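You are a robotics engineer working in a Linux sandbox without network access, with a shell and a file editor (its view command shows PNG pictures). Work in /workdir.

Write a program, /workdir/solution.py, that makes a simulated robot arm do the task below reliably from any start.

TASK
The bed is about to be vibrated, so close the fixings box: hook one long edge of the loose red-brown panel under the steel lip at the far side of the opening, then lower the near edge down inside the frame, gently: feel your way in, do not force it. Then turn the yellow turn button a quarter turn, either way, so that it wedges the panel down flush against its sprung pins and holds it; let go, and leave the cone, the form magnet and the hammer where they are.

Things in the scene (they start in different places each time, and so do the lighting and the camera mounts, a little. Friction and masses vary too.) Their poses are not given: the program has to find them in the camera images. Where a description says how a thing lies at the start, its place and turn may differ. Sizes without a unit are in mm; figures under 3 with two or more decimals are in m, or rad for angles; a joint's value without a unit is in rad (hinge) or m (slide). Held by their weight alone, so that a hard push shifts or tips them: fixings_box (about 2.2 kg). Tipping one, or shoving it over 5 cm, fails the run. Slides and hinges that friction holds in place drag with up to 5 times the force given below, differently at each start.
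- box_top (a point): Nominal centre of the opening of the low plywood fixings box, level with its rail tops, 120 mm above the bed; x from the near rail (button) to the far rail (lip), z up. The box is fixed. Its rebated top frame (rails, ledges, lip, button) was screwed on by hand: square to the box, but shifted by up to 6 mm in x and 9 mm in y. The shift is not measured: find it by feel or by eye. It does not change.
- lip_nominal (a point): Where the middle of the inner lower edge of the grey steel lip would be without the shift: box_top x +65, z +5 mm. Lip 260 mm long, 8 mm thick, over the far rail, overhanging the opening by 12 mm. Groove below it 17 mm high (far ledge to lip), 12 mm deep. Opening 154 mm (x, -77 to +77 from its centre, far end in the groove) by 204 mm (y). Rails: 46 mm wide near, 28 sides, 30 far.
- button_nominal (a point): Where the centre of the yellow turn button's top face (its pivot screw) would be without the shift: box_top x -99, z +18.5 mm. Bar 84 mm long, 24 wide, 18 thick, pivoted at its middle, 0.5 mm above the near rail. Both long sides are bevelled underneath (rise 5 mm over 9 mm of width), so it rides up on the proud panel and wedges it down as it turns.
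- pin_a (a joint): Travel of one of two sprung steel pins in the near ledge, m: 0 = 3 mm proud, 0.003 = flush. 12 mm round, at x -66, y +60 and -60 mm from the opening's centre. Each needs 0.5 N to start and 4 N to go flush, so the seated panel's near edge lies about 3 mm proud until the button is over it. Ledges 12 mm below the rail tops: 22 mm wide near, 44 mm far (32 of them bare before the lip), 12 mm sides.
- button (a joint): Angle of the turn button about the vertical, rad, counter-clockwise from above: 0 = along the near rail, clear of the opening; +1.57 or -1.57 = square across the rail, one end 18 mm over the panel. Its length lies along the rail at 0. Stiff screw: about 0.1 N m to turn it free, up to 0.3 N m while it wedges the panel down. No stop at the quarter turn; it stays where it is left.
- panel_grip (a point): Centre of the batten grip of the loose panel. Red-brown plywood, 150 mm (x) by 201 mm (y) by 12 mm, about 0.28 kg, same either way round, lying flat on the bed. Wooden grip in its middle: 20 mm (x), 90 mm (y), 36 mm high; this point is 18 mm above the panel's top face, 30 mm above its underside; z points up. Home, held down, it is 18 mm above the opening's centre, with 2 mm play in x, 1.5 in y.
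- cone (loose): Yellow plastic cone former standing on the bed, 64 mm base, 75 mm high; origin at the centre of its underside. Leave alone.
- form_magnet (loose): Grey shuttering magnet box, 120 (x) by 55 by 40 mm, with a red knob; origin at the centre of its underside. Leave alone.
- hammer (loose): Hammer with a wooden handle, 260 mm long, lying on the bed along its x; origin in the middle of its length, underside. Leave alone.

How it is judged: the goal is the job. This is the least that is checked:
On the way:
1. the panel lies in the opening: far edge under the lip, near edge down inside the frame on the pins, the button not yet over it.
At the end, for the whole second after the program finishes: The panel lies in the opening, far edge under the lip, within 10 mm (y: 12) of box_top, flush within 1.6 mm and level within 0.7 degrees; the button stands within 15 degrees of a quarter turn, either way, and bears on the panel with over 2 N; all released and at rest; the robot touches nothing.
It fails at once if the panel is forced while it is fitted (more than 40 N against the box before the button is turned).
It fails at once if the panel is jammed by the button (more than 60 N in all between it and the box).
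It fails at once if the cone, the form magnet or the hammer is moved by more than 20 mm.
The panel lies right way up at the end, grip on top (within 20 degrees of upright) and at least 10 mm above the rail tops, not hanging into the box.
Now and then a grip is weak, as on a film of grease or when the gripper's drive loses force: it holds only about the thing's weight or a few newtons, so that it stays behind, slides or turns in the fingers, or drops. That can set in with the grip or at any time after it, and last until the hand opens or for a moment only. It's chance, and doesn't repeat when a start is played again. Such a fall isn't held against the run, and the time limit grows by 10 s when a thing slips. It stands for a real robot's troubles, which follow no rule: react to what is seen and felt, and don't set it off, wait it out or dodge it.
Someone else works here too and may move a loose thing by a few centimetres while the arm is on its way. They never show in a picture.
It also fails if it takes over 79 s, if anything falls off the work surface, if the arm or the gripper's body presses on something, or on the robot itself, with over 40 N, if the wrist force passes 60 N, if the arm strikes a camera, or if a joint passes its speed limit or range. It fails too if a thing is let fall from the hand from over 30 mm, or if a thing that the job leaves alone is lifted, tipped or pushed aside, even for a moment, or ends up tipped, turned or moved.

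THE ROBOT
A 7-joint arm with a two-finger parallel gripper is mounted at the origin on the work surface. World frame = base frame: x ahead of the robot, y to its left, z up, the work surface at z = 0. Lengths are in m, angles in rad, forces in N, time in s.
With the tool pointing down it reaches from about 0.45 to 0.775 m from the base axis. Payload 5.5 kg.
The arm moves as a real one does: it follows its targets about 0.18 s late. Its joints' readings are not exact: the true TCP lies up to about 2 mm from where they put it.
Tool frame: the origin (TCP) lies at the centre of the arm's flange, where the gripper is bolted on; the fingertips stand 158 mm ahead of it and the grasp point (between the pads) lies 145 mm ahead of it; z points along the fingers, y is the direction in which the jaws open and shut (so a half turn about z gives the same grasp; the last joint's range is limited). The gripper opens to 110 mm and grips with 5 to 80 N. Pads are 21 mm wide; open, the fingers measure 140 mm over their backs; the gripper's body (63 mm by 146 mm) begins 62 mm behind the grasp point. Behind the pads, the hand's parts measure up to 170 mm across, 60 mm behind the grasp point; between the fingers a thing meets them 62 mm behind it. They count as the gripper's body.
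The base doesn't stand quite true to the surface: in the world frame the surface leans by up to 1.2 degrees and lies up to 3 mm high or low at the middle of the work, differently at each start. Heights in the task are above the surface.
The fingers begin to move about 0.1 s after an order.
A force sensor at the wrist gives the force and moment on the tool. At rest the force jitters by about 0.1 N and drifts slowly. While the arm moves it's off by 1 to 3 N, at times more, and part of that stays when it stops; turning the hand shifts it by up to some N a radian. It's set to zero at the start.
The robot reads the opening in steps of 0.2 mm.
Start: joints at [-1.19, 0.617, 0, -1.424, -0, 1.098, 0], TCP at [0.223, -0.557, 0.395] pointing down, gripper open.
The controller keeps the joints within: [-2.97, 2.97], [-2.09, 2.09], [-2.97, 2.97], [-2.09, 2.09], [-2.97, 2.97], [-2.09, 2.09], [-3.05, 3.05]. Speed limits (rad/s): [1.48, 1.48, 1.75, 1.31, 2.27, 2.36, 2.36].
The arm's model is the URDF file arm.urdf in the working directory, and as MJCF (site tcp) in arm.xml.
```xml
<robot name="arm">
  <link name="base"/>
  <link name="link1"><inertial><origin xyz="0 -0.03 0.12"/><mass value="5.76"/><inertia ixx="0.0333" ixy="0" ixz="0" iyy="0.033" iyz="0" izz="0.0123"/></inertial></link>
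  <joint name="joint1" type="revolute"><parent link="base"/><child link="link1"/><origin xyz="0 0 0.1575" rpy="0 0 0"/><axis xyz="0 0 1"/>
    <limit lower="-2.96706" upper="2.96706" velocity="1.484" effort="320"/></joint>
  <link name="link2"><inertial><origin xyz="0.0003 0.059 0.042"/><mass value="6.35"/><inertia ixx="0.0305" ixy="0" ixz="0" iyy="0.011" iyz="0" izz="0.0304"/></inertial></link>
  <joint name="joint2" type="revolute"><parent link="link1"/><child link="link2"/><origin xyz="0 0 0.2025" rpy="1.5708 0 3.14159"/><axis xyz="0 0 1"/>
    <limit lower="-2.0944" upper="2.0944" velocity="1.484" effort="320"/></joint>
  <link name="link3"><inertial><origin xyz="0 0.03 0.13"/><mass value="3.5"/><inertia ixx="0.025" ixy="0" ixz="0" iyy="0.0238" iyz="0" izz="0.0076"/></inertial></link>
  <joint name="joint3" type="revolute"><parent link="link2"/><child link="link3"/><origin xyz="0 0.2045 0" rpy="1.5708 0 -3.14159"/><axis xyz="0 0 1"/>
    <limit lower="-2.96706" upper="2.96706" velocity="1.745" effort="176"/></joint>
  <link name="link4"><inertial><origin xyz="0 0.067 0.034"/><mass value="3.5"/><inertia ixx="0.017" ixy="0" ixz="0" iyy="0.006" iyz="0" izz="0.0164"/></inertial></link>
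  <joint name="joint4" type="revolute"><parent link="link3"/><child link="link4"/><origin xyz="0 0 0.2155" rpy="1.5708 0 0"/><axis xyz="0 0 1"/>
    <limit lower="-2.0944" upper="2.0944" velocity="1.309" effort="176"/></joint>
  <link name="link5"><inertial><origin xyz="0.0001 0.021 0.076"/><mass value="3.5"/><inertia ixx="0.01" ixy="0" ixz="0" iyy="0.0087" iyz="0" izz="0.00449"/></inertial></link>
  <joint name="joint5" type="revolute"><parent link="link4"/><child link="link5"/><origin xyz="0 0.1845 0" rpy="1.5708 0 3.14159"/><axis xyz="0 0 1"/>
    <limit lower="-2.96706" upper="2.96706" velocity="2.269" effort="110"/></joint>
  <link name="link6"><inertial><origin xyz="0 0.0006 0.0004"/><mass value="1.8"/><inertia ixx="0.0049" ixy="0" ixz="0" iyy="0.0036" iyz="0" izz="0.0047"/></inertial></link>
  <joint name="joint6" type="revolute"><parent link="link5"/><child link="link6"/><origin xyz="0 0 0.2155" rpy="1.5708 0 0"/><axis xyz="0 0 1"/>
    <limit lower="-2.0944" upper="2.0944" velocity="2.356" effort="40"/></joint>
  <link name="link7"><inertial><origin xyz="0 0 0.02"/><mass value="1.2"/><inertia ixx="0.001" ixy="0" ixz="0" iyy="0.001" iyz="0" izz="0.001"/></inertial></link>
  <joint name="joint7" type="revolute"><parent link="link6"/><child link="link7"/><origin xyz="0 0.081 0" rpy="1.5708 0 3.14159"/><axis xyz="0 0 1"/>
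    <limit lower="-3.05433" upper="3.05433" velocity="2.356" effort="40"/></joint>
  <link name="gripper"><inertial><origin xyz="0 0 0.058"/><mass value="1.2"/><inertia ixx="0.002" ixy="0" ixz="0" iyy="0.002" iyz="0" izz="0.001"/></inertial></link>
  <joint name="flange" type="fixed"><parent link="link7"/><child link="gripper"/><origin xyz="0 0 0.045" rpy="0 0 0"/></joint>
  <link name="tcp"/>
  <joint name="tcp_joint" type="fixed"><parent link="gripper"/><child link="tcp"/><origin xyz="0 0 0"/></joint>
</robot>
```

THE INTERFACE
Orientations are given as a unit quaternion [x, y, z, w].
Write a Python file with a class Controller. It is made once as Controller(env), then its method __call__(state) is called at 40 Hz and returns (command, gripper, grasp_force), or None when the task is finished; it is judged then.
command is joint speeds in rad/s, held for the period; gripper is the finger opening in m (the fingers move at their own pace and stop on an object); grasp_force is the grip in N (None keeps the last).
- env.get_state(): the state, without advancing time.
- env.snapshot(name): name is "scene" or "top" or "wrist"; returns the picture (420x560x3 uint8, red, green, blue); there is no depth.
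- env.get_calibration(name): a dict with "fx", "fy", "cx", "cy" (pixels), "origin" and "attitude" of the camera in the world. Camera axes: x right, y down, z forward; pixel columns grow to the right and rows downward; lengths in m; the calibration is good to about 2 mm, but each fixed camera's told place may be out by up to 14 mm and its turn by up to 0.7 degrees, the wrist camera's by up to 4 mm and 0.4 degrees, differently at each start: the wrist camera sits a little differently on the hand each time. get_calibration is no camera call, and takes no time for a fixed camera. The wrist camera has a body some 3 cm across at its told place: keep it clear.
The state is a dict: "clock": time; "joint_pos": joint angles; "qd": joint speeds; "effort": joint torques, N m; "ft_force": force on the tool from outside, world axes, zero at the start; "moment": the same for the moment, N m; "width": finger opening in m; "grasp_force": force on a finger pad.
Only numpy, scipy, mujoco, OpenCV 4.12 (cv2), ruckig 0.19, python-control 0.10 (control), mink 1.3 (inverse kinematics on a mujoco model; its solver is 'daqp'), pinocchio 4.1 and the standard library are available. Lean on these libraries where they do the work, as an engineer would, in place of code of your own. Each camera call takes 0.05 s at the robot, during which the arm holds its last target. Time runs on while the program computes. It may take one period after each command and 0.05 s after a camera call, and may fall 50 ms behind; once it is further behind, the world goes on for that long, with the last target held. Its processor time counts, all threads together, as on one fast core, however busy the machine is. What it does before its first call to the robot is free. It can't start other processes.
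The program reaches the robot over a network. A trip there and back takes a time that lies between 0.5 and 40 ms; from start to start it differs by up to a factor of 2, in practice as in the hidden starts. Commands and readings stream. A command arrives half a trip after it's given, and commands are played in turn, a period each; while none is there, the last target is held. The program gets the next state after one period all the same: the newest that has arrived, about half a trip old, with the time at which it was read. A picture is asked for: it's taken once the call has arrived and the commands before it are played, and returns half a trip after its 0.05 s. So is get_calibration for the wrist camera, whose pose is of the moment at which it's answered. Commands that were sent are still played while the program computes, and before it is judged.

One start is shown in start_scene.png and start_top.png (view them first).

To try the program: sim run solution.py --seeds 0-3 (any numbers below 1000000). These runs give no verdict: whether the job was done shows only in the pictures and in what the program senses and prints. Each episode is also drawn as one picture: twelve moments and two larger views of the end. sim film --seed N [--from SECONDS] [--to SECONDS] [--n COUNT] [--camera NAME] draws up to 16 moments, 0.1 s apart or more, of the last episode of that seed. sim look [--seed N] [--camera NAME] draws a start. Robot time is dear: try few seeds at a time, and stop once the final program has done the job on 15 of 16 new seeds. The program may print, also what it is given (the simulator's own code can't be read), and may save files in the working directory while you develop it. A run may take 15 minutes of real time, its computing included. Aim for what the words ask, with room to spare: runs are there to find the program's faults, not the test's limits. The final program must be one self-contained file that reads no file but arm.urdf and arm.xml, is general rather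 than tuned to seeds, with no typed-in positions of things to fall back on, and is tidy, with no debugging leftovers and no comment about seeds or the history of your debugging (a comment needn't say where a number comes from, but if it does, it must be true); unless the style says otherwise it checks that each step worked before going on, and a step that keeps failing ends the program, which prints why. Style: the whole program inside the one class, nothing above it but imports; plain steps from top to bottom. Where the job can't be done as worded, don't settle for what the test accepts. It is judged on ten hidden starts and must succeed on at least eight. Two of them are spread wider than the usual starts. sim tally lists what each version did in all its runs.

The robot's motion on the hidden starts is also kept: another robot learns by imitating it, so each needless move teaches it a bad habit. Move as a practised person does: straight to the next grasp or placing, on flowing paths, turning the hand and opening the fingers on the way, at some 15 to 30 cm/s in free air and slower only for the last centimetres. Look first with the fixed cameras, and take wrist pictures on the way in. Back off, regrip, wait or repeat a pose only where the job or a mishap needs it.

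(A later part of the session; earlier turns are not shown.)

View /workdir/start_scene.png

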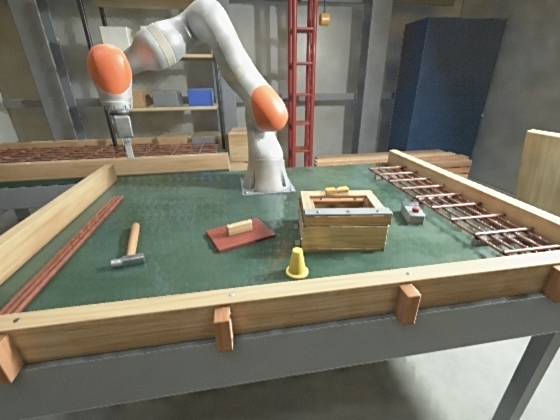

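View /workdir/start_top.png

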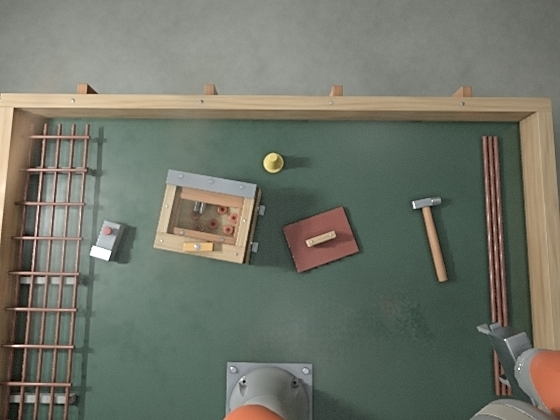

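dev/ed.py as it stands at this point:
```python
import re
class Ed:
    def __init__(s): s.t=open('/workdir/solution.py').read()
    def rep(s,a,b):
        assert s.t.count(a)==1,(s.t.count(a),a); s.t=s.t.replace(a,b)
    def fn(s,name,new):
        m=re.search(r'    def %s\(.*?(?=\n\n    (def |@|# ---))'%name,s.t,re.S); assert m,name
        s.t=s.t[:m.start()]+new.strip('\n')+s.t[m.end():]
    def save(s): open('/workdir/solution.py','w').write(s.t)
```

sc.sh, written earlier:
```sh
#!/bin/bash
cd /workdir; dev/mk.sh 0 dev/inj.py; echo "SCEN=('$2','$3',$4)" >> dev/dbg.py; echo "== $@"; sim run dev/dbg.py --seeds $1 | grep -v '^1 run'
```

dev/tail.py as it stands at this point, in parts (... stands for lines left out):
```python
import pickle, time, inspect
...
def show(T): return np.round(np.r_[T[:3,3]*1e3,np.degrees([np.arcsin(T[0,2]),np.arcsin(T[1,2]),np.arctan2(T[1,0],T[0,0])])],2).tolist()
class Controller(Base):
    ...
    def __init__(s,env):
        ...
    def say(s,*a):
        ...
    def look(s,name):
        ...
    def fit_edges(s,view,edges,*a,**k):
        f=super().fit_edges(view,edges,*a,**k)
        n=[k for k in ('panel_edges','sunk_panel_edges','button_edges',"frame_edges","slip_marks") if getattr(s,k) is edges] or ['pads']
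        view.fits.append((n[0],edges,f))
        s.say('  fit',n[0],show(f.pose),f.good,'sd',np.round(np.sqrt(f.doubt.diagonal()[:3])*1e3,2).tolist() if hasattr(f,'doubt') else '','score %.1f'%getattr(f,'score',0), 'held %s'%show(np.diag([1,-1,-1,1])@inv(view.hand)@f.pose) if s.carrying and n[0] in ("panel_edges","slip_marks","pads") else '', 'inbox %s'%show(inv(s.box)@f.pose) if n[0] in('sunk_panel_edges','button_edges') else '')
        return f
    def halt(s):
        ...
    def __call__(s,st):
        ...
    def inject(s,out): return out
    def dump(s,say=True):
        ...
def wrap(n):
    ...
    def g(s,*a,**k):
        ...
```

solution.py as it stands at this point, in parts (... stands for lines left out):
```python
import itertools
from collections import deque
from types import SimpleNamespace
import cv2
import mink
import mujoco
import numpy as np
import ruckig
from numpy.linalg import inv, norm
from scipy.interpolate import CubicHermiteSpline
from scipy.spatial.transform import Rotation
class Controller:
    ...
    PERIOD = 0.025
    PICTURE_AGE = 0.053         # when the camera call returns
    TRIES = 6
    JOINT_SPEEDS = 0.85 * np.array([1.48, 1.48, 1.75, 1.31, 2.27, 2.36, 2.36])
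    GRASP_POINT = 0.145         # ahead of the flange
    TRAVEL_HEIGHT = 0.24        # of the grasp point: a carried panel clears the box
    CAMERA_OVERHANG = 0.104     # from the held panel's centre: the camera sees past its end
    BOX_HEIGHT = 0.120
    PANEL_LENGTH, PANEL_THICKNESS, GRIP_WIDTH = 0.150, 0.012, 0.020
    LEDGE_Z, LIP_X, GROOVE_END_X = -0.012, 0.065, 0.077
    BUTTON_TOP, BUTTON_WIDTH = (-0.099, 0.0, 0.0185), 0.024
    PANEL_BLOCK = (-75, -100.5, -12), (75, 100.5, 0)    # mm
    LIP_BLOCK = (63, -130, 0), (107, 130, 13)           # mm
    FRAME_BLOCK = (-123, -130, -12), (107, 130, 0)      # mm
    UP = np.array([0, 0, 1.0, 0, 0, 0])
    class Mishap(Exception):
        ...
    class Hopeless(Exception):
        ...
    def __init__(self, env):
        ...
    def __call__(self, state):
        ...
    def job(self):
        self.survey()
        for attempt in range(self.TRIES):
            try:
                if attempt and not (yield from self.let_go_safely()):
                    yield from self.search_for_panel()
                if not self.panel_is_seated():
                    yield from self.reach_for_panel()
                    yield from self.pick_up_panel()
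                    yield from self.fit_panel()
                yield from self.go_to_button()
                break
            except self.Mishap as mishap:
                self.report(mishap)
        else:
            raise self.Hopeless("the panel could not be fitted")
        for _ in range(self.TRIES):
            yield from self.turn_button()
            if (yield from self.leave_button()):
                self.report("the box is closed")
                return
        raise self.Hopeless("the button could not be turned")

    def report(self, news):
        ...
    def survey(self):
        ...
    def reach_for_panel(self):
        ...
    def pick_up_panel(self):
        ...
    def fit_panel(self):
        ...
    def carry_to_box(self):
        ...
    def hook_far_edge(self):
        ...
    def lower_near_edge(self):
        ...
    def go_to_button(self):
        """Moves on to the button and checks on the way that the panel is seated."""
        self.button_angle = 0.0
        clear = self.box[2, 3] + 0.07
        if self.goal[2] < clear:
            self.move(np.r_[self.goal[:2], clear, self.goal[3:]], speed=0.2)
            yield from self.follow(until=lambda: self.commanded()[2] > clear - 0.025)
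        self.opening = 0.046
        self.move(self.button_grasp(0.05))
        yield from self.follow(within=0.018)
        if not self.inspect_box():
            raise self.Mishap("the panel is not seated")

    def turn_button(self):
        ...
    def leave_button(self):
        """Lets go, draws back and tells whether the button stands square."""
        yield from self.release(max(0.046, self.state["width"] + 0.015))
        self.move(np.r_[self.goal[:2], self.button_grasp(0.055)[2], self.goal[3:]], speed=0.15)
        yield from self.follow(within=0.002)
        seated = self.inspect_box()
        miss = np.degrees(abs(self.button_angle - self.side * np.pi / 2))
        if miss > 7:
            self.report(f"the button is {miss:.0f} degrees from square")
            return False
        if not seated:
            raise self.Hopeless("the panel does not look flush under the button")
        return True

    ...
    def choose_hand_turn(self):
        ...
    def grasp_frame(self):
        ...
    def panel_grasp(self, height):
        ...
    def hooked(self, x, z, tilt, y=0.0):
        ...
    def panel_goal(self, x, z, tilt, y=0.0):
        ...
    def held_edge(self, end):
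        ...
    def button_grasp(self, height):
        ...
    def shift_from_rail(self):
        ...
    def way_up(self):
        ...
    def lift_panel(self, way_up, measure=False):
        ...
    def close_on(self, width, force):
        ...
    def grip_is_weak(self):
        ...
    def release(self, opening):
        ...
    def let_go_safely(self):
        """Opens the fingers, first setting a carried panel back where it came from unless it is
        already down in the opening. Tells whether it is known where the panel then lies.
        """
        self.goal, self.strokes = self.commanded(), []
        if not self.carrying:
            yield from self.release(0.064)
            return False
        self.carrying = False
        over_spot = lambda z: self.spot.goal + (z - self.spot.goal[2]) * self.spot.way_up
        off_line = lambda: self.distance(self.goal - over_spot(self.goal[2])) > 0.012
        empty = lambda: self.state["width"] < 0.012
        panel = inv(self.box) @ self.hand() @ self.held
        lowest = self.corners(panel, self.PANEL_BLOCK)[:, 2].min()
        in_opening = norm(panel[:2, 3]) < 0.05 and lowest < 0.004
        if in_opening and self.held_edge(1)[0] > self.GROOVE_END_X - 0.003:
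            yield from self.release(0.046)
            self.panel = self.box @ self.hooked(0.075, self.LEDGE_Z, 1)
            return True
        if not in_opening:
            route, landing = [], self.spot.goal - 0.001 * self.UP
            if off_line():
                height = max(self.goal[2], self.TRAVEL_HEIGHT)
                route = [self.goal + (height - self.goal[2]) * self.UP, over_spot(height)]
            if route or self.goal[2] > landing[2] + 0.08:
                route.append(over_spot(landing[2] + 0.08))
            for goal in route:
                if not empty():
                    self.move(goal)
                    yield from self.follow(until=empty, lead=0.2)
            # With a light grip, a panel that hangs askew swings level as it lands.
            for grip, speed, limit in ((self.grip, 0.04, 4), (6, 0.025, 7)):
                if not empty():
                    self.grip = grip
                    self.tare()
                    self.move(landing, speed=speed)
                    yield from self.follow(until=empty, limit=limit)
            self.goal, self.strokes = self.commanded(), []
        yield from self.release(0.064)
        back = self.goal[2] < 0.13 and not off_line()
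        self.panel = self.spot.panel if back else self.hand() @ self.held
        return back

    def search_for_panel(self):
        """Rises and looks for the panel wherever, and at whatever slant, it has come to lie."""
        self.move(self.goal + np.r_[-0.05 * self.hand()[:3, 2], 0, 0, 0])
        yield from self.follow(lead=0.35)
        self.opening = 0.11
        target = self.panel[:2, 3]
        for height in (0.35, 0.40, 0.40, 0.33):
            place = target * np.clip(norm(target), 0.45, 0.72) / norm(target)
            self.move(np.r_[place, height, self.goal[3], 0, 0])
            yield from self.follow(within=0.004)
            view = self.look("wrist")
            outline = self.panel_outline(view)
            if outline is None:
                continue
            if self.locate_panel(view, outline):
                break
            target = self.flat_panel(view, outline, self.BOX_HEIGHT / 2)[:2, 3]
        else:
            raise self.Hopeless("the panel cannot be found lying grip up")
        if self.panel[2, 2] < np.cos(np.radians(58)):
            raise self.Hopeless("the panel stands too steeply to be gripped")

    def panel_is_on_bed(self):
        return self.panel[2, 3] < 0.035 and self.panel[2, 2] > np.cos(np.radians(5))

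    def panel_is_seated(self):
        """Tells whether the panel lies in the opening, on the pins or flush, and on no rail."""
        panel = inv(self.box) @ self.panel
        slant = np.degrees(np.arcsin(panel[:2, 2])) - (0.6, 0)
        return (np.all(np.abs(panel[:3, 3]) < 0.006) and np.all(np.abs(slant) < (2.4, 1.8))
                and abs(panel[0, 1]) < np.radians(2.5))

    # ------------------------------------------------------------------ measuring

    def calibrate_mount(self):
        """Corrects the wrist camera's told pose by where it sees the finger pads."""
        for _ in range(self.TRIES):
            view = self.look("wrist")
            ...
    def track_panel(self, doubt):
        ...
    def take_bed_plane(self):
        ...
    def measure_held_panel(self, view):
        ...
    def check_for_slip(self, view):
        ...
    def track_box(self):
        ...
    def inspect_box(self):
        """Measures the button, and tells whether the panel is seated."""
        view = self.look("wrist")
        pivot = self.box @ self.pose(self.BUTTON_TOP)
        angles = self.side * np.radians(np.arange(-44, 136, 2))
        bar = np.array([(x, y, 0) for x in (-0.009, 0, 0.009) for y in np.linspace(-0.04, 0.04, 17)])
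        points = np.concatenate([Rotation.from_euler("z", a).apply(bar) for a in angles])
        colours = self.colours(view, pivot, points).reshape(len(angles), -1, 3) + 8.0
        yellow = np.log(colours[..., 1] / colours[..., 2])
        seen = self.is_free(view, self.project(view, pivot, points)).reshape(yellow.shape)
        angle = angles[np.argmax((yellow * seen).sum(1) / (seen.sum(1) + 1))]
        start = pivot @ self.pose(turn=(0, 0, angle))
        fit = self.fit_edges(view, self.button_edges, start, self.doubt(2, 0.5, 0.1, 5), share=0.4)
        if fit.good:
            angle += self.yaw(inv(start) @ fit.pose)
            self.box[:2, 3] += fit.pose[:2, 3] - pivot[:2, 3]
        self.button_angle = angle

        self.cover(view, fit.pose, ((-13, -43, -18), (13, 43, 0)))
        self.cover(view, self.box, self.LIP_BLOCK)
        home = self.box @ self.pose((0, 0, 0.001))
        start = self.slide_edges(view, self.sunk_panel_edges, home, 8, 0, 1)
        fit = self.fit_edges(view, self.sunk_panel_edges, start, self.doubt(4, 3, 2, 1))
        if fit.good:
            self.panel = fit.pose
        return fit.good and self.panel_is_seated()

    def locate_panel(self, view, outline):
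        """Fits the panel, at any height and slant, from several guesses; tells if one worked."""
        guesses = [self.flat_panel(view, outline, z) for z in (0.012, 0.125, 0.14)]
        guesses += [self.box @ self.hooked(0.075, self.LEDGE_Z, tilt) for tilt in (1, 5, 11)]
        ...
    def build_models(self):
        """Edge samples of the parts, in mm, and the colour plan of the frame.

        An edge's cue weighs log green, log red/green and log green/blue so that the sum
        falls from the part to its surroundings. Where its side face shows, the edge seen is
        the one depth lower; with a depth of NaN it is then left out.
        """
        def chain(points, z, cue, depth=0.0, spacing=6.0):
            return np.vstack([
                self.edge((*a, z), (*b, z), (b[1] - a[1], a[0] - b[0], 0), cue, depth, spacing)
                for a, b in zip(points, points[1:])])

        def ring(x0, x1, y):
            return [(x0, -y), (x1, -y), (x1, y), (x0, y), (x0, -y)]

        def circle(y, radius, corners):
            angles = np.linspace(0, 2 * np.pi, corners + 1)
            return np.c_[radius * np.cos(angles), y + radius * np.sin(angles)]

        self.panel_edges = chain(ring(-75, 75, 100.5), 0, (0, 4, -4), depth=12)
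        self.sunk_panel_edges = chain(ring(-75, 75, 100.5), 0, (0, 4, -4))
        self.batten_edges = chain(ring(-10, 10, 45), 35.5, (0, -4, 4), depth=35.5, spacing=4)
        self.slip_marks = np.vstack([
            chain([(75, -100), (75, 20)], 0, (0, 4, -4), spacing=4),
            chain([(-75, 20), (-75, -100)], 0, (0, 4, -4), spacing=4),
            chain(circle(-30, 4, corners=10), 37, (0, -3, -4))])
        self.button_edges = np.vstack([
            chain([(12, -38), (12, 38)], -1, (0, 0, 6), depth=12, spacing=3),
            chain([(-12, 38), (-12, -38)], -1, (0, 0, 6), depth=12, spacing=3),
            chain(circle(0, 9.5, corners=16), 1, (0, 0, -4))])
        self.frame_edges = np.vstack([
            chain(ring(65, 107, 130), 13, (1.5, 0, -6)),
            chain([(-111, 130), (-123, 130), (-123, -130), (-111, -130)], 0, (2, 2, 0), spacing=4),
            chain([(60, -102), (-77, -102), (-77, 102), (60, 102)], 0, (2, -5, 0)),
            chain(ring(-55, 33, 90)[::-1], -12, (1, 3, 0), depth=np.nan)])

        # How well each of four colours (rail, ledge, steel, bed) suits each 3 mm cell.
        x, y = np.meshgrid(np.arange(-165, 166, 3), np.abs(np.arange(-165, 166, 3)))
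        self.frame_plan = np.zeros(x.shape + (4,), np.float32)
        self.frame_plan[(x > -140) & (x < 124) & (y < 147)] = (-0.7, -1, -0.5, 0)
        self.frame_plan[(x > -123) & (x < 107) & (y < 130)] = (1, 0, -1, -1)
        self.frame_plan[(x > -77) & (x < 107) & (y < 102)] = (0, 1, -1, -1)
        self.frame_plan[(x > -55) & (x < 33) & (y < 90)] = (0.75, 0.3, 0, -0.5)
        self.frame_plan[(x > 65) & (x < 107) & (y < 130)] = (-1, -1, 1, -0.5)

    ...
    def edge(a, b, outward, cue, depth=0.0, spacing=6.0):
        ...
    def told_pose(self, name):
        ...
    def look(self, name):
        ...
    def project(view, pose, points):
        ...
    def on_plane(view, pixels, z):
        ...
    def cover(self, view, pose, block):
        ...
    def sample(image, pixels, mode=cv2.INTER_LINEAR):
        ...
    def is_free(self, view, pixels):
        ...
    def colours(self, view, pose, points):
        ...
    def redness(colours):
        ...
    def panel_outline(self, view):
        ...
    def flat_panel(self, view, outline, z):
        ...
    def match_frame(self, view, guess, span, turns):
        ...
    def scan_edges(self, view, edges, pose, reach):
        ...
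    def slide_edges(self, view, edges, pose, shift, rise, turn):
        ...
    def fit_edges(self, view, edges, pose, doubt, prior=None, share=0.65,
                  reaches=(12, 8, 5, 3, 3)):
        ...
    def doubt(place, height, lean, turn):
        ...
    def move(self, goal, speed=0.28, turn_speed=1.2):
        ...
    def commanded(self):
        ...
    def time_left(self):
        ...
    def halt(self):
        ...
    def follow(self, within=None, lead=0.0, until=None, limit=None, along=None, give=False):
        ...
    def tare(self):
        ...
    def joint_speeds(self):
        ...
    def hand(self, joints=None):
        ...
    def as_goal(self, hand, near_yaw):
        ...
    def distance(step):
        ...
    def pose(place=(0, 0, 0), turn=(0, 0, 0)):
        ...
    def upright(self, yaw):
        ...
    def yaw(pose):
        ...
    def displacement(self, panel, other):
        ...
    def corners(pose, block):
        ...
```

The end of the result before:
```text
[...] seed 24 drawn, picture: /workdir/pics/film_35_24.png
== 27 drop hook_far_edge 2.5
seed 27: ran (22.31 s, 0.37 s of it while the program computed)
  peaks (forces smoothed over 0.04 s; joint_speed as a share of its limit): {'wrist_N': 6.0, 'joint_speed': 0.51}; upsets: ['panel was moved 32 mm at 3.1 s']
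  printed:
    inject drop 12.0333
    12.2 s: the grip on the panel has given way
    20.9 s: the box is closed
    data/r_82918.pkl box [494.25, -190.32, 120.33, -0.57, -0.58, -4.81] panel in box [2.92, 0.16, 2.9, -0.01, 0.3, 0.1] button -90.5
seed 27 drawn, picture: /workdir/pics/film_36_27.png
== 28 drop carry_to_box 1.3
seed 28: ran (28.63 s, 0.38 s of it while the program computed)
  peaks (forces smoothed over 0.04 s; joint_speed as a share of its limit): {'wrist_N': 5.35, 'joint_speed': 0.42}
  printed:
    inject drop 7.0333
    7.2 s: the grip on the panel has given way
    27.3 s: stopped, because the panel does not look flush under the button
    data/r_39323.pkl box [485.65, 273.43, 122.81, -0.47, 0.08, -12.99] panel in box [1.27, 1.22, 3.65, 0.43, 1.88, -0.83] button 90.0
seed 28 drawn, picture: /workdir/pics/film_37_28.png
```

```bash
cd /workdir; python - <<'E'
import pickle
for n,a,b in (('29451',0,14),('82918',10,40),('39323',8,60)):
  print(n)
  for e in pickle.load(open(f'data/r_{n}.pkl','rb'))['ev'][a:b]:
    if 'False' not in e or n=='29451': print(e[:175])
E
python dev/plot.py data/r_29451.pkl 0 10 2>/dev/null; cp m.png m3.png; python dev/plot.py data/r_39323.pkl
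```

View /workdir/m.png

```text
29451
0.08   fit pads [-86.51, 10.72, -122.38, -0.0, 0.05, -0.07] True sd [0.48, 0.6, 0.55] score 15.9  
0.16 reach_for_panel
4.08   fit panel_edges [427.74, 163.63, 14.06, -0.83, -1.07, 148.14] True sd [0.34, 0.4, 0.77] score 19.4  
4.72   fit panel_edges [428.22, 164.32, 14.01, -0.82, -1.07, 148.49] True sd [0.37, 0.24, 0.62] score 10.0  
5.65 pick_up_panel
5.97 lift_panel
6.48   fit panel_edges [429.49, 166.45, 22.45, -2.29, -4.5, 148.67] True sd [1.21, 0.17, 0.45] score 14.2 held [19.77, 0.11, -20.37, 3.72, 0.52, -89.85] 
6.48 let_go_safely
7.88 reach_for_panel
8.41   fit panel_edges [428.31, 164.8, 13.56, -0.81, -1.04, 148.65] True sd [0.27, 0.17, 0.38] score 12.8  
9.33 pick_up_panel
9.66 lift_panel
10.17   fit panel_edges [428.17, 164.99, 24.8, -0.56, -0.88, 148.72] True sd [1.29, 0.18, 0.47] score 14.1 held [22.11, -0.13, -17.52, -0.24, 0.1, -89.93] 
10.42 carry_to_box
82918
9.51   fit slip_marks [472.58, -195.14, 182.87, 9.93, -1.64, 175.16] True sd [0.1, 0.36, 0.36] score 13.4 held [19.38, 0.16, -18.03, 0.25, 0.05, -89.99] 
9.51   fit frame_edges [494.53, -190.51, 119.38, -0.57, -0.58, -4.81] True sd [0.68, 0.2, 1.02] score 7.5  
9.51 hook_far_edge
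11.41   halt far [58.95, -11.58, 27.26] F [-0.22  0.36  2.15 -0.08  0.08 -0.02]
12.23 let_go_safely
12.63 search_for_panel
14.44   fit pads [494.45, -189.63, 125.46, 2.28, -1.19, 175.25] True sd [0.38, 0.31, 2.13] score 22.5  
14.44   fit pads [494.45, -189.63, 125.46, 2.28, -1.19, 175.25] True sd [0.38, 0.31, 2.13] score 22.5  
14.44   fit pads [495.0, -190.37, 131.6, 0.65, -4.37, 174.81] True sd [0.37, 0.35, 1.89] score 22.0  
14.44   fit pads [495.04, -190.11, 131.83, 0.6, -4.24, 174.82] True sd [0.42, 0.4, 2.35] score 21.5  
14.44   fit pads [494.76, -189.54, 124.34, 2.01, -0.05, -4.94] True sd [0.37, 0.31, 1.39] score 21.3  
14.44   fit pads [494.76, -189.54, 124.34, 2.01, -0.05, -4.94] True sd [0.37, 0.31, 1.39] score 21.3  
14.44   fit pads [494.87, -190.09, 130.21, 1.13, -3.55, -5.07] True sd [0.33, 0.35, 1.62] score 22.9  
14.44   fit pads [494.83, -190.0, 129.88, 1.21, -3.31, -5.03] True sd [0.35, 0.33, 1.88] score 22.8  
14.44   fit pads [494.88, -190.22, 130.75, 1.14, -3.94, -5.15] True sd [0.35, 0.36, 1.83] score 22.2  
14.44   fit pads [494.85, -190.05, 130.44, 1.23, -3.63, -5.11] True sd [0.39, 0.37, 2.25] score 22.0  
14.44   fit pads [495.26, -188.69, 118.07, 2.19, 4.87, 174.98] True sd [0.58, 0.52, 2.73] score 21.4  
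14.44   fit pads [496.47, -189.54, 123.65, -0.84, 1.04, 175.22] True sd [0.29, 0.35, 1.36] score 23.5  
14.44   fit pads [496.66, -189.59, 123.67, -0.91, 0.96, 175.32] True sd [0.34, 0.35, 1.43] score 23.9  
14.44   fit pads [496.66, -189.59, 123.67, -0.91, 0.96, 175.32] True sd [0.34, 0.35, 1.43] score 23.9  
14.44 go_to_button
15.81   fit button_edges [395.44, -182.39, 137.77, -0.57, -0.58, 6.47] True sd [0.19, 0.32, 0.49] score 12.2  inbox [-99.26, -0.02, 18.41, -0.0, -0.0, 11.29]
15.81   fit sunk_panel_edges [491.7, -188.09, 122.8, 0.1, 0.24, -4.84] True sd [0.4, 0.42, 1.92] score 10.2  inbox [-2.75, 2.22, 2.55, 0.6, 0.87, -0.03]
15.81 turn_button
39323
7.23 let_go_safely
7.86 search_for_panel
9.36   fit pads [462.33, 199.87, 148.66, 1.48, -0.07, 173.61] True sd [0.26, 0.62, 1.3] score 21.8  
9.36   fit pads [462.33, 199.87, 148.66, 1.48, -0.07, 173.61] True sd [0.26, 0.62, 1.3] score 21.8  
9.36   fit pads [462.38, 199.57, 149.24, 1.37, -0.13, 173.56] True sd [0.25, 0.62, 1.25] score 22.1  
9.36   fit pads [462.38, 199.57, 149.24, 1.37, -0.13, 173.56] True sd [0.25, 0.62, 1.25] score 22.1  
9.36   fit pads [462.42, 199.41, 149.64, 1.31, -0.08, -6.48] True sd [0.25, 0.61, 1.21] score 22.2  
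9.36   fit pads [462.42, 199.41, 149.64, 1.31, -0.08, -6.48] True sd [0.25, 0.61, 1.21] score 22.2  
9.36   fit pads [462.46, 198.87, 150.15, 1.13, -0.67, -6.57] True sd [0.26, 0.64, 1.3] score 22.1  
9.36   fit pads [462.46, 198.87, 150.15, 1.13, -0.67, -6.57] True sd [0.26, 0.64, 1.3] score 22.1  
9.36 reach_for_panel
10.13   fit pads [462.36, 199.16, 148.6, 1.37, -0.17, -6.42] True sd [0.21, 0.26, 0.7] score 25.7  
10.72   fit pads [462.47, 200.91, 148.36, 1.42, -0.15, -6.36] True sd [0.24, 0.21, 0.67] score 14.1  
12.97 pick_up_panel
13.29 lift_panel
13.80   fit panel_edges [462.39, 201.81, 159.58, 1.52, 0.14, -6.39] True sd [1.27, 0.19, 0.55] score 11.9 held [21.97, 0.01, -17.18, 0.28, -0.03, -90.03] 
14.07 carry_to_box
15.01   fit slip_marks [456.73, 275.44, 218.5, 6.41, -1.37, -11.01] True sd [0.1, 0.33, 0.4] score 14.6 held [21.73, 0.03, -17.1, 0.23, -0.03, -90.04] 
15.01   fit frame_edges [484.97, 272.68, 122.26, -0.37, 0.07, -13.04] True sd [0.5, 0.44, 0.84] score 11.9  
15.78   fit slip_marks [462.38, 284.5, 186.79, 9.85, -2.24, -12.86] True sd [0.1, 0.34, 0.42] score 13.1 held [21.53, -0.03, -17.01, 0.29, -0.03, -90.03] 
15.78   fit frame_edges [484.14, 272.56, 121.17, -0.47, 0.08, -12.99] True sd [0.29, 0.2, 0.76] score 13.0  
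15.78 hook_far_edge
17.51   halt far [58.97, -10.71, 28.13] F [-0.72 -0.03  2.   -0.07  0.04 -0.02]
19.13   halt far [78.05, -11.32, 19.91] F [-3.15  0.69  0.9   0.2   0.66 -0.06]
19.13 lower_near_edge
20.88   halt far [75.19, -11.77, -9.92] F [-0.45  1.53  2.08  0.45  0.55 -0.12]
21.11 go_to_button
22.54   fit button_edges [388.84, 295.9, 140.34, -0.47, 0.09, -7.17] True sd [0.23, 0.4, 0.49] score 7.0  inbox [-98.8, 1.37, 18.42, -0.0, 0.0, 5.82]
22.54   fit sunk_panel_edges [482.59, 271.7, 123.76, -0.14, 0.02, -12.97] True sd [0.21, 0.44, 2.99] score 9.4  inbox [-2.36, -2.51, 1.04, 0.34, 0.01, 0.01]
22.54 turn_button
26.04 leave_button
27.27   fit button_edges [389.03, 295.71, 140.39, -0.47, 0.08, 77.01] True sd [0.18, 0.34, 0.49] score 11.6  inbox [-98.77, -0.14, 18.4, -0.0, -0.0, 90.0]
27.27   fit sunk_panel_edges [487.12, 274.34, 126.47, 0.37, 1.82, -13.82] True sd [0.5, 1.45, 0.75] score 6.1  inbox [1.27, 1.22, 3.65, 0.43, 1.88, -0.83]
```

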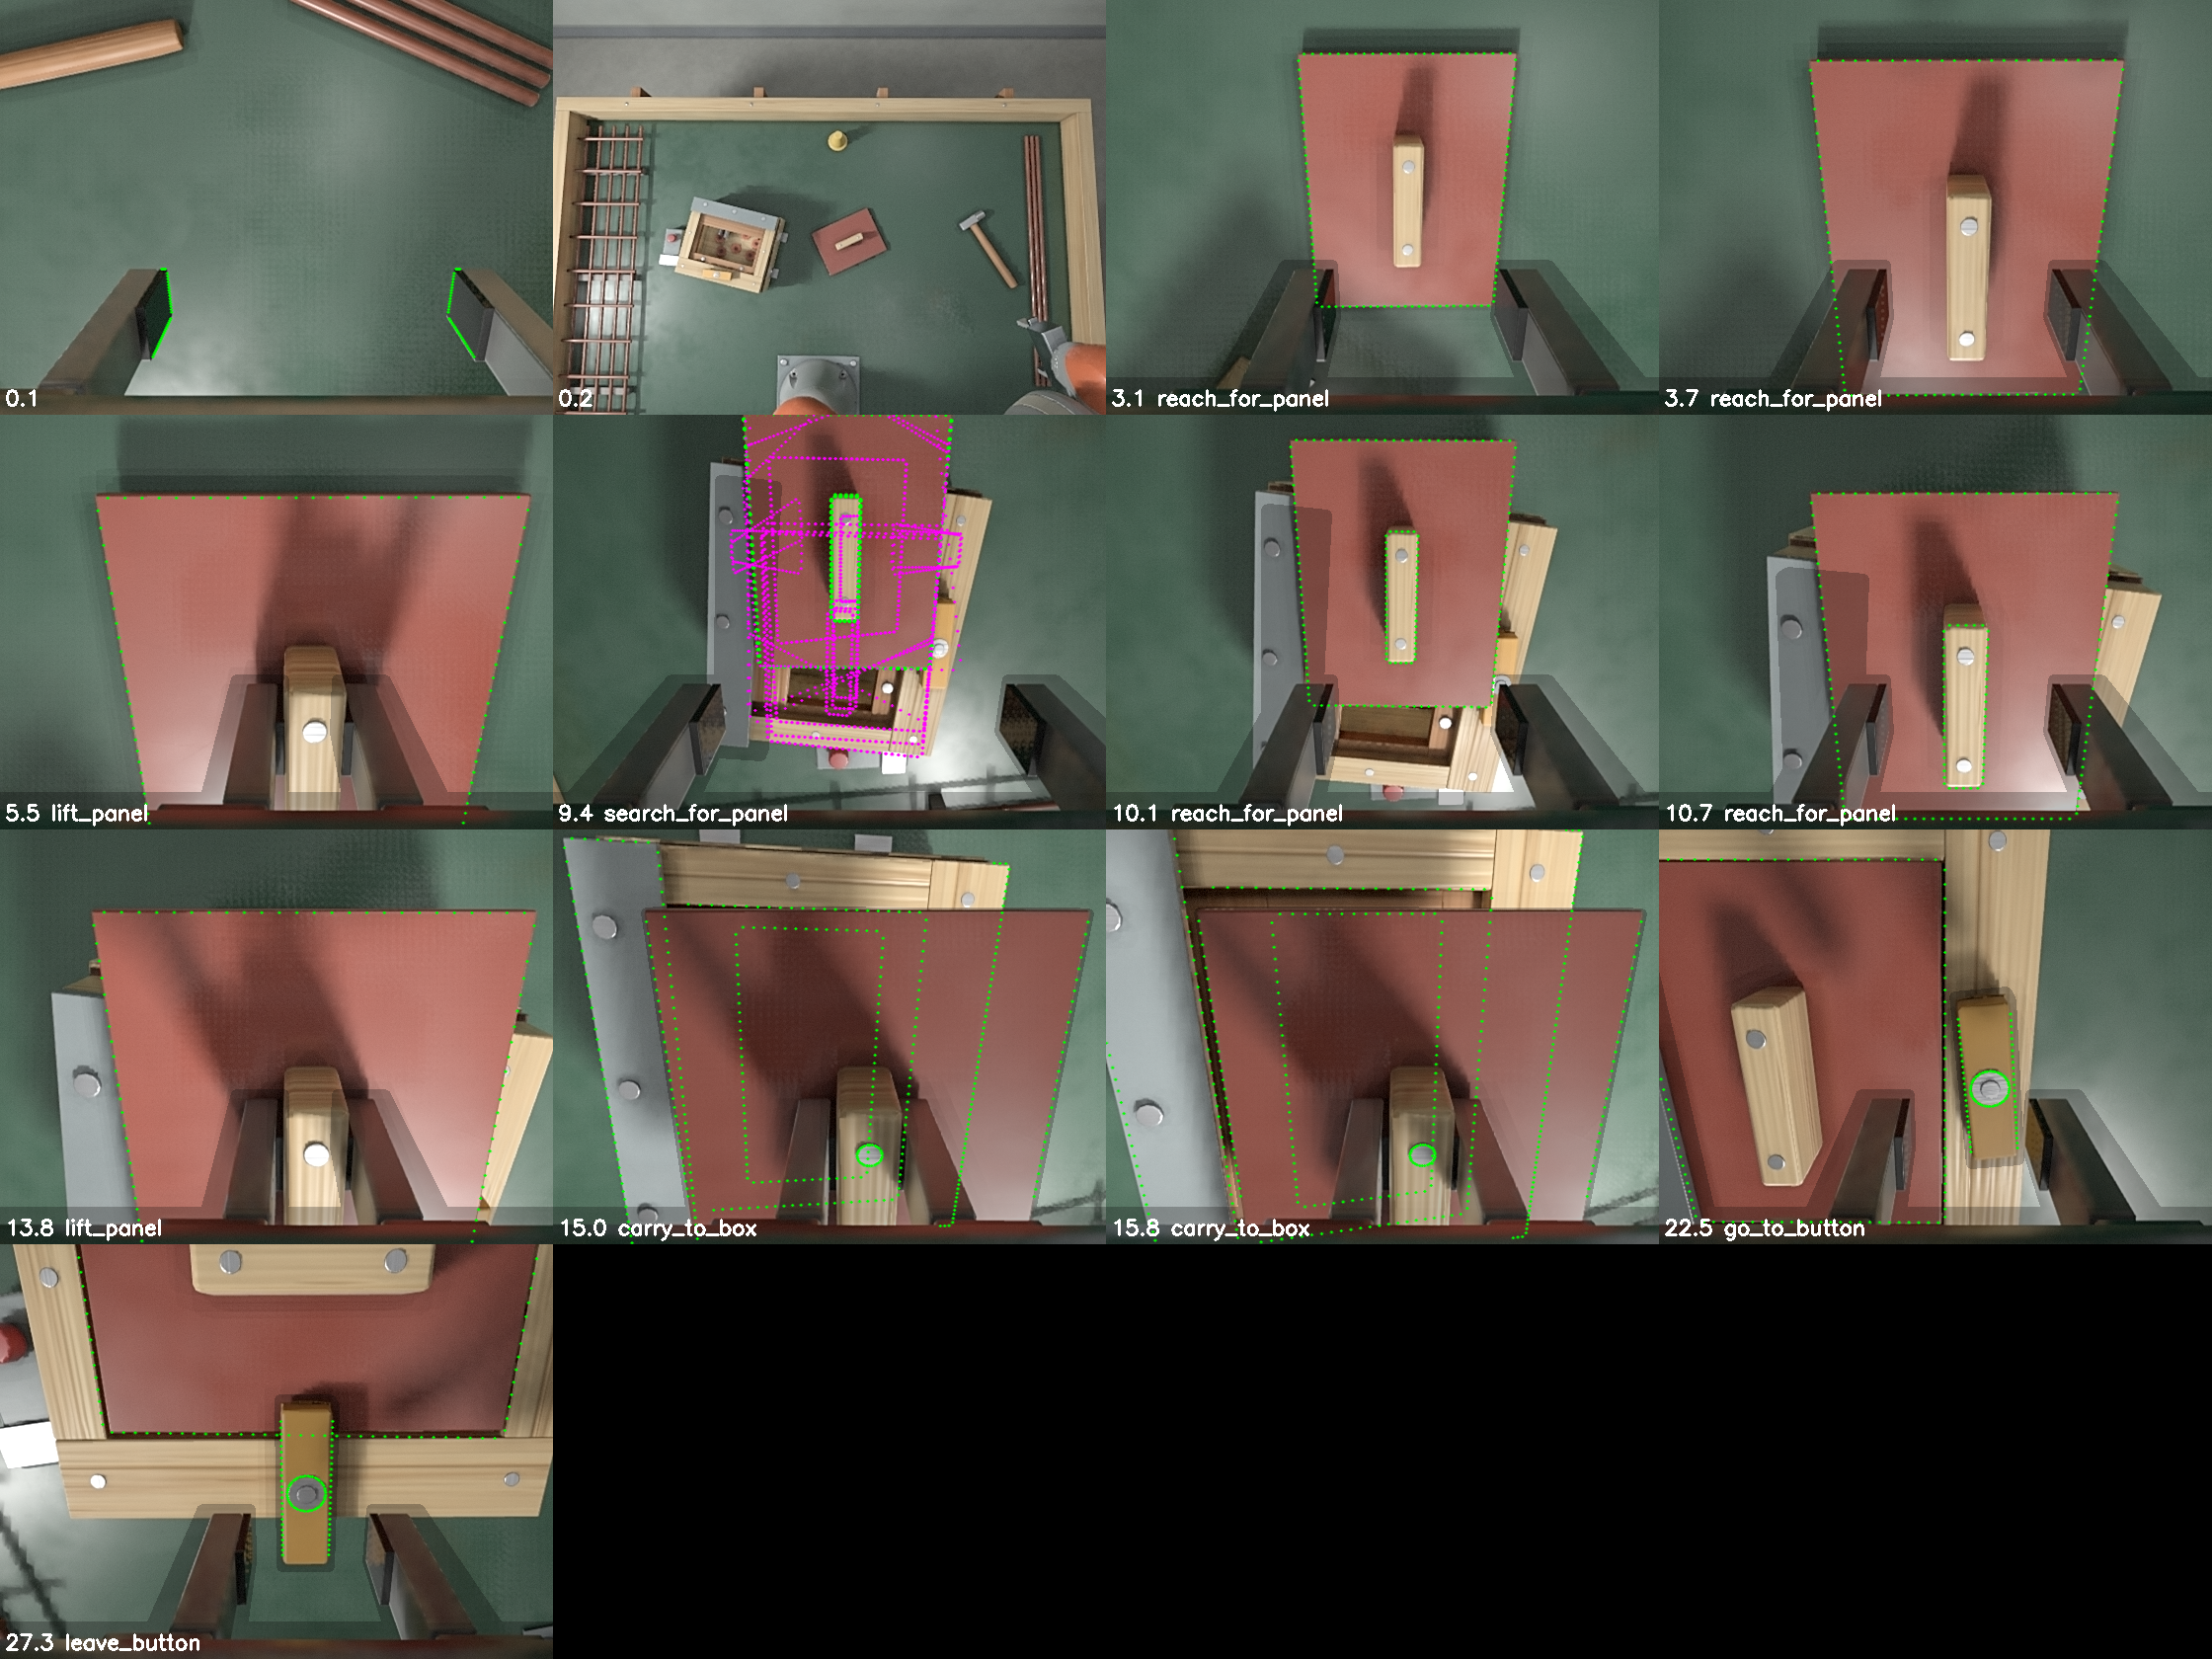

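```bash
cd /workdir; cat > dev/t_seat.py <<'E'
import sys,pickle,glob,cv2,numpy as np,os
sys.path.insert(0,'.')
from solution import Controller as C
from numpy.linalg import inv
np.set_printoptions(suppress=True,precision=1,linewidth=200)
c=C.__new__(C); c.build_models()
s1=c.slip_marks[-30:]; s2=s1.copy(); s2[:,1]+=.06
M={'rim':c.sunk_panel_edges,'screws':np.vstack([s1,s2]),'batten+screws':np.vstack([c.batten_edges,s1,s2]),'all':np.vstack([c.sunk_panel_edges,c.batten_edges,s1,s2]),'rim+screws':np.vstack([c.sunk_panel_edges,s1,s2])}
R={}
for n in sorted(glob.glob('data/r_*')):
    D=pickle.load(open(n,'rb'))
    for v in D['views']:
        if v.by in('go_to_button','leave_button'):
            box=v.ctx['box'].copy(); b=v.fits[0][2]
            if b.good: box[:2,3]+=b.pose[:2,3]-(box@c.pose(c.BUTTON_TOP))[:2,3]
            for k,E in M.items():
              for tag,g in (('',c.pose((0,0,.001))),(' from bad',c.pose((-.002,0,.006),(0,.06,0)))):
                f=c.fit_edges(v,E,c.slide_edges(v,E,box@g,8,0,1),c.doubt(4,3,2,1),share=.5); T=inv(box)@f.pose
                R.setdefault((v.by,k+tag),[]).append(np.r_[T[:3,3]*1e3,np.degrees([T[0,2],T[1,2],T[1,0]]),f.good])
for k,r in sorted(R.items()): r=np.array(r); print(k,len(r),'good',r[:,6].sum(),'\n     min',r[:,:6].min(0),'mean',r[:,:6].mean(0),'max',r[:,:6].max(0))
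E
python dev/t_seat.py
```

```text
('go_to_button', 'all') 28 good 28.0 
     min [-3.2 -2.5  0.7  0.  -2.4 -0.5] mean [-1.8 -0.2  2.5  1.3 -0.1  0. ] max [2.3 2.5 4.9 2.8 1.3 0.4]
('go_to_button', 'all from bad') 28 good 28.0 
     min [-4.1 -2.6  0.9  0.8 -2.8 -0.5] mean [-2.5 -0.1  2.6  2.6 -0.3  0. ] max [2.2 2.5 6.5 4.2 1.1 0.5]
('go_to_button', 'batten+screws') 28 good 28.0 
     min [-0.4 -2.5 -2.1 -2.8 -0.9 -0.6] mean [ 1.5 -0.5 -0.4 -1.  -0.2 -0.1] max [4.4 1.  0.5 1.7 0.6 0.2]
('go_to_button', 'batten+screws from bad') 28 good 26.0 
     min [-5.2 -3.8  1.  -1.3 -1.7 -0.5] mean [-2.3 -0.6  3.   2.3 -0.  -0. ] max [3.2 2.8 5.3 4.5 1.5 0.6]
('go_to_button', 'rim') 28 good 28.0 
     min [-2.9 -2.6 -0.8 -0.2 -1.  -0.5] mean [-2.1  0.   1.2  0.2 -0.  -0. ] max [2.4 2.8 2.7 1.2 0.9 0.2]
('go_to_button', 'rim from bad') 28 good 28.0 
     min [-3.9 -2.2  3.4  1.7 -1.6 -0.5] mean [-2.6 -0.1  5.8  3.2 -0.3  0. ] max [1.3 2.5 6.5 3.8 0.3 0.3]
('go_to_button', 'rim+screws') 28 good 28.0 
     min [-3.3 -2.6  1.3 -0.4 -2.1 -0.5] mean [-2.  -0.1  3.   1.6 -0.3  0. ] max [2.4 2.5 5.2 3.3 1.2 0.4]
('go_to_button', 'rim+screws from bad') 28 good 28.0 
     min [-4.1 -2.6  1.3  0.2 -2.  -0.5] mean [-2.5 -0.1  3.4  3.  -0.3  0. ] max [2.2 2.2 8.5 5.2 1.  0.5]
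('go_to_button', 'screws') 28 good 28.0 
     min [-0.5 -2.5 -0.2 -0.4 -0.9 -0.1] mean [ 0.5 -0.5  1.1 -0.1 -0.1  0. ] max [2.7 1.6 1.8 0.4 0.5 0.3]
('go_to_button', 'screws from bad') 28 good 26.0 
     min [-4.7 -4.2  2.9  3.1 -2.4 -0.8] mean [-3.3 -0.3  4.3  3.4 -0.2 -0. ] max [-0.6  3.6  6.6  3.8  1.7  0.7]
('leave_button', 'all') 29 good 29.0 
     min [-1.  -2.1 -1.1 -1.3 -1.1 -0.7] mean [ 2.1 -0.4  0.6 -0.1 -0.2 -0.1] max [3.1 1.6 3.6 1.7 0.7 0.3]
('leave_button', 'all from bad') 29 good 29.0 
     min [-1.9 -2.2 -1.1 -1.2 -1.2 -0.6] mean [ 1.9 -0.5  0.9  0.2 -0.1 -0. ] max [3.1 1.5 3.1 2.6 0.7 0.7]
('leave_button', 'batten+screws') 29 good 29.0 
     min [ 0.6 -2.1 -1.6 -1.5 -0.9 -0.6] mean [ 2.3 -0.4 -0.3 -0.4 -0.1  0. ] max [3.4 1.8 1.7 1.  0.6 0.3]
('leave_button', 'batten+screws from bad') 29 good 28.0 
     min [-1.9 -2.9 -1.  -1.2 -0.9 -0.7] mean [ 1.7 -0.4  0.8  0.5 -0.3  0. ] max [3.  2.  2.5 3.6 1.2 0.3]
('leave_button', 'rim') 29 good 29.0 
     min [-2.2 -2.5 -1.1 -0.3 -0.9 -0.8] mean [2.3 0.1 2.3 0.3 0.  0. ] max [3.9 1.2 3.6 1.3 1.9 0.3]
('leave_button', 'rim from bad') 29 good 29.0 
     min [-1.5 -5.5  2.3  0.4 -1.5 -1.4] mean [ 3.3 -0.2  4.4  1.5 -0.2  0. ] max [5.7 4.8 6.5 3.2 0.5 1.1]
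('leave_button', 'rim+screws') 29 good 29.0 
     min [-1.2 -2.4 -1.1 -1.2 -1.  -1.1] mean [ 1.9 -0.5  1.1  0.1 -0.1 -0.1] max [3.2 1.7 3.5 2.1 0.7 0.7]
('leave_button', 'rim+screws from bad') 29 good 29.0 
     min [-1.6 -2.1 -1.3 -1.  -1.5 -1.1] mean [ 1.6 -0.4  1.5  0.5 -0.2 -0. ] max [2.8 1.  3.6 3.2 0.7 0.7]
('leave_button', 'screws') 29 good 29.0 
     min [ 0.2 -1.8 -1.3 -0.2 -0.6 -0.7] mean [ 1.9 -0.5  0.2  0.  -0.1 -0. ] max [3.  1.7 2.  0.2 0.3 0.3]
('leave_button', 'screws from bad') 29 good 29.0 
     min [-2.2 -2.9 -0.6  3.4 -0.8 -0.7] mean [-0.5 -0.3  1.7  3.6 -0.4 -0. ] max [0.6 1.8 4.3 3.7 0.7 0.4]
```

```bash
cd /workdir; sed -i "s/^M=.*/M={'screws':np.vstack([s1,s2])}/; s/c.pose((0,0,.001))/c.hooked(.075,-.012,1)/; s/c.pose((-.002,0,.006),(0,.06,0))/c.pose((0,0,.005))@c.hooked(.075,-.012,1)/; s/c.doubt(4,3,2,1)/c.doubt(5,10,.05,1)/; s/8,0,1)/6,6,1)/" dev/t_seat.py; python dev/t_seat.py
cat > dev/e12.py <<'E'
from ed import Ed
e=Ed()
e.rep('''        for attempt in range(self.TRIES):
            try:
                if attempt and not (yield from self.let_go_safely()):
                    yield from self.search_for_panel()
''','''        upset = False
        for _ in range(self.TRIES):
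            try:
                if upset and not (yield from self.let_go_safely()):
                    yield from self.search_for_panel()
                upset = False
''')
e.rep('''                yield from self.go_to_button()
                break
            except self.Mishap as mishap:
                self.report(mishap)
''','''                if (yield from self.go_to_button()):
                    break
                self.report("the panel's near edge lies on the rail")
            except self.Mishap as mishap:
                self.report(mishap)
                upset = True
''')
e.rep('''        if not self.inspect_box():
            raise self.Mishap("the panel is not seated")''','''        if not self.inspect_box():
            raise self.Mishap("the panel is not in the opening")
        return self.panel_is_seated()''')
e.rep('"""Moves on to the button and checks on the way that the panel is seated."""','"""Moves on to the button and tells, from a look on the way, if the panel is seated."""')
e.rep("seated = self.inspect_box()","seated = self.inspect_box() and self.panel_is_seated()")
e.rep('''"""Measures the button, and tells whether the panel is seated."""''','''"""Measures the button and the panel; tells whether the panel was seen in the opening."""''')
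e.rep('''        self.cover(view, fit.pose, ((-13, -43, -18), (13, 43, 0)))
        self.cover(view, self.box, self.LIP_BLOCK)
        home = self.box @ self.pose((0, 0, 0.001))
        start = self.slide_edges(view, self.sunk_panel_edges, home, 8, 0, 1)
        fit = self.fit_edges(view, self.sunk_panel_edges, start, self.doubt(4, 3, 2, 1))
        if fit.good:
            self.panel = fit.pose
        return fit.good and self.panel_is_seated()''','''        # The spacing of the grip's screws gives their height, and that how far the near edge is up.
        start = self.slide_edges(view, self.screw_edges, self.seat(), 9, 6, 1)
        fit = self.fit_edges(view, self.screw_edges, start, self.doubt(5, 10, 0.05, 1))
        if fit.good:
            slant = 2 * (inv(self.seat()) @ fit.pose)[2, 3] / self.PANEL_LENGTH
            screws = self.pose((0, 0, 0.037))
            self.panel = fit.pose @ screws @ self.pose(turn=(0, slant, 0)) @ inv(screws)
        return fit.good''')
e.fn('panel_is_seated','''
    def panel_is_seated(self):
        """Tells whether the panel is down in the opening; resting on a rail, its centre is 6 mm up."""
        return np.all(np.abs((inv(self.box) @ self.panel)[:3, 3]) < (0.007, 0.007, 0.0038))

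    def seat(self):
        return self.box @ self.hooked(0.075, self.LEDGE_Z, 1)
''')
e.rep("self.panel = self.box @ self.hooked(0.075, self.LEDGE_Z, 1)\n","self.panel = self.seat()\n")
e.rep('''            raise self.Hopeless("the panel stands too steeply to be gripped")
''','''            raise self.Hopeless("the panel stands too steeply to be gripped")
        # A panel that is about in place is judged by the closer look on the way to the button.
        if np.all(np.abs((inv(self.box) @ self.panel)[:3, 3]) < (0.005, 0.005, 0.012)):
            self.panel = self.seat()
''')
e.rep('''            chain(circle(-30, 4, corners=10), 37, (0, -3, -4))])''','''            screws[0]])''')
e.rep('''        self.slip_marks = np''','''        screws = [chain(circle(y, 4, corners=10), 37, (0, -3, -4)) for y in (-30, 30)]
        self.screw_edges = np.vstack(screws)
        self.slip_marks = np''')
e.save()
E
(cd dev; python e12.py); sed -i 's/"slip_marks") if/"slip_marks","screw_edges") if/; s/in(.sunk_panel_edges.,/in("screw_edges","pads",/' dev/tail.py; sed -i 's/if n\[0\] in("screw_edges","pads",/if hasattr(s,"box") and n[0] in("screw_edges","pads",/' dev/tail.py
cat >> dev/inj.py <<'E'
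_inj=Controller.inject
def inject2(s,out):
    if SCEN[0]=='dropx':
        if not hasattr(s,'ti') and s.phase=='hook_far_edge' and s.held_edge(1)[0]>SCEN[2] and s.held_edge(1)[1]<0: s.ti=s.state['clock']; print('inject',s.ti)
        if hasattr(s,'ti') and s.state['clock']-s.ti<0.3: return out[0]*0+out[0],0.03,out[2]
        return out
    return _inj(s,out)
Controller.inject=inject2
E
dev/sc.sh 29 dropx none 0.0675; python -c "
import pickle,glob,os
for e in pickle.load(open(max(glob.glob('data/r_*'),key=os.path.getmtime),'rb'))['ev'][10:]:
    if 'False' not in e: print(e[:190])"
```

```text
('go_to_button', 'screws') 28 good 28.0 
     min [-1.7 -2.9 -1.1  1.  -0.  -0.3] mean [-0.3 -0.6  1.2  1.  -0.  -0. ] max [1.9 1.5 2.9 1.  0.  0.5]
('go_to_button', 'screws from bad') 28 good 26.0 
     min [-1.9 -3.3 -1.   1.  -0.  -0.3] mean [-0.3 -0.4  1.7  1.  -0.  -0.1] max [2.4 3.2 6.7 1.  0.  0.5]
('leave_button', 'screws') 29 good 29.0 
     min [-0.4 -1.8 -1.7  1.  -0.  -0.7] mean [ 1.4 -0.6 -0.   1.  -0.  -0.1] max [2.4 1.7 2.2 1.  0.  0.3]
('leave_button', 'screws from bad') 29 good 29.0 
     min [-0.4 -1.8 -1.5  1.  -0.  -0.7] mean [ 1.3 -0.6  0.1  1.  -0.  -0.1] max [2.4 1.7 2.2 1.  0.  0.3]
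== 29 dropx none 0.0675
seed 29: ran (20.93 s, 0.31 s of it while the program computed)
  peaks (forces smoothed over 0.04 s; joint_speed as a share of its limit): {'wrist_N': 5.32, 'joint_speed': 0.48}
  printed:
    inject 11.15
    11.3 s: the grip on the panel has given way
    19.6 s: the box is closed
    data/r_89128.pkl box [518.7, 216.44, 116.69, -0.01, 0.88, -6.49] panel in box [0.83, 0.55, 1.56, 1.2, 0.0, 0.17] button -89.8
seed 29 drawn, picture: /workdir/pics/film_38_29.png
8.60   fit slip_marks [494.57, 211.93, 181.26, 10.48, -0.21, 173.46] True sd [0.1, 0.42, 0.34] score 13.5 held [16.95, 0.19, -16.77, -0.19, -0.03, -89.92] 
8.60   fit frame_edges [519.14, 215.86, 116.3, -0.01, 0.88, -6.49] True sd [0.75, 0.19, 0.98] score 7.6  
8.60 hook_far_edge
10.55   halt far [58.98, -11.84, 26.99] F [-0.63 -0.15  2.38 -0.13  0.07 -0.04]
11.35 let_go_safely
11.72 search_for_panel
13.53   fit pads [518.32, 216.47, 124.68, 0.81, -0.18, 173.39] True sd [0.33, 0.32, 2.01] score 21.7  inbox [-0.87, 0.39, 8.02, 0.93, -0.96, 179.89]
13.53   fit pads [518.32, 216.47, 124.68, 0.81, -0.18, 173.39] True sd [0.33, 0.32, 2.01] score 21.7  inbox [-0.87, 0.39, 8.02, 0.93, -0.96, 179.89]
13.53   fit pads [518.37, 216.42, 124.78, 1.27, -0.39, 173.3] True sd [0.33, 0.32, 1.81] score 23.0  inbox [-0.82, 0.35, 8.12, 1.41, -1.12, 179.81]
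13.53   fit pads [518.37, 216.42, 124.78, 1.27, -0.39, 173.3] True sd [0.33, 0.32, 1.81] score 23.0  inbox [-0.82, 0.35, 8.12, 1.41, -1.12, 179.81]
13.53   fit pads [518.26, 216.49, 124.25, 0.96, 0.06, -6.6] True sd [0.34, 0.32, 2.06] score 22.0  inbox [-0.94, 0.41, 7.6, 1.05, -0.71, -0.09]
13.53   fit pads [518.26, 216.49, 124.25, 0.96, 0.06, -6.6] True sd [0.34, 0.32, 2.06] score 22.0  inbox [-0.94, 0.41, 7.6, 1.05, -0.71, -0.09]
13.53   fit pads [518.24, 216.49, 124.29, 1.02, 0.04, -6.61] True sd [0.33, 0.33, 2.1] score 21.8  inbox [-0.95, 0.4, 7.64, 1.12, -0.72, -0.11]
13.53   fit pads [518.24, 216.49, 124.29, 1.02, 0.04, -6.61] True sd [0.33, 0.33, 2.1] score 21.8  inbox [-0.95, 0.4, 7.64, 1.12, -0.72, -0.11]
13.53   fit pads [518.26, 216.47, 124.49, 1.01, -0.07, -6.63] True sd [0.33, 0.33, 2.11] score 21.5  inbox [-0.93, 0.39, 7.84, 1.12, -0.83, -0.12]
13.53   fit pads [518.26, 216.47, 124.49, 1.01, -0.07, -6.63] True sd [0.33, 0.33, 2.11] score 21.5  inbox [-0.93, 0.39, 7.84, 1.12, -0.83, -0.12]
13.53   fit pads [518.0, 217.06, 119.93, 2.49, 2.99, 173.47] True sd [0.29, 0.35, 1.25] score 24.1  inbox [-1.27, 1.01, 3.29, 2.24, 2.38, 179.99]
13.53   fit pads [518.0, 217.06, 119.93, 2.49, 2.99, 173.47] True sd [0.29, 0.35, 1.25] score 24.1  inbox [-1.27, 1.01, 3.29, 2.24, 2.38, 179.99]
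13.53   fit pads [517.73, 217.07, 120.07, 2.69, 3.04, 173.59] True sd [0.29, 0.35, 1.26] score 20.4  inbox [-1.54, 0.99, 3.43, 2.43, 2.45, -179.89]
13.53   fit pads [517.72, 217.07, 120.04, 2.7, 3.03, 173.58] True sd [0.29, 0.35, 1.26] score 20.4  inbox [-1.54, 0.99, 3.4, 2.44, 2.44, -179.89]
13.53 go_to_button
14.89   fit button_edges [420.21, 228.51, 134.9, -0.01, 0.88, -12.07] True sd [0.17, 0.36, 0.49] score 12.5  inbox [-99.7, 1.11, 18.44, -0.0, 0.0, -5.58]
14.89   fit screw_edges [518.03, 217.35, 116.56, 0.99, 0.77, -6.45] True sd [1.23, 0.88, 1.75] score 4.4  inbox [-0.58, 0.25, -0.1, 1.0, -0.0, 0.05]
14.89 turn_button
18.39 leave_button
19.62   fit button_edges [420.33, 227.91, 134.95, -0.01, 0.88, -96.31] True sd [0.17, 0.33, 0.49] score 13.3  inbox [-99.32, -0.41, 18.44, -0.0, -0.0, -89.82]
19.62   fit screw_edges [519.72, 216.9, 118.24, 0.99, 0.77, -6.33] True sd [0.22, 0.19, 0.87] score 6.9  inbox [0.96, 0.55, 1.55, 1.0, 0.0, 0.17]
```

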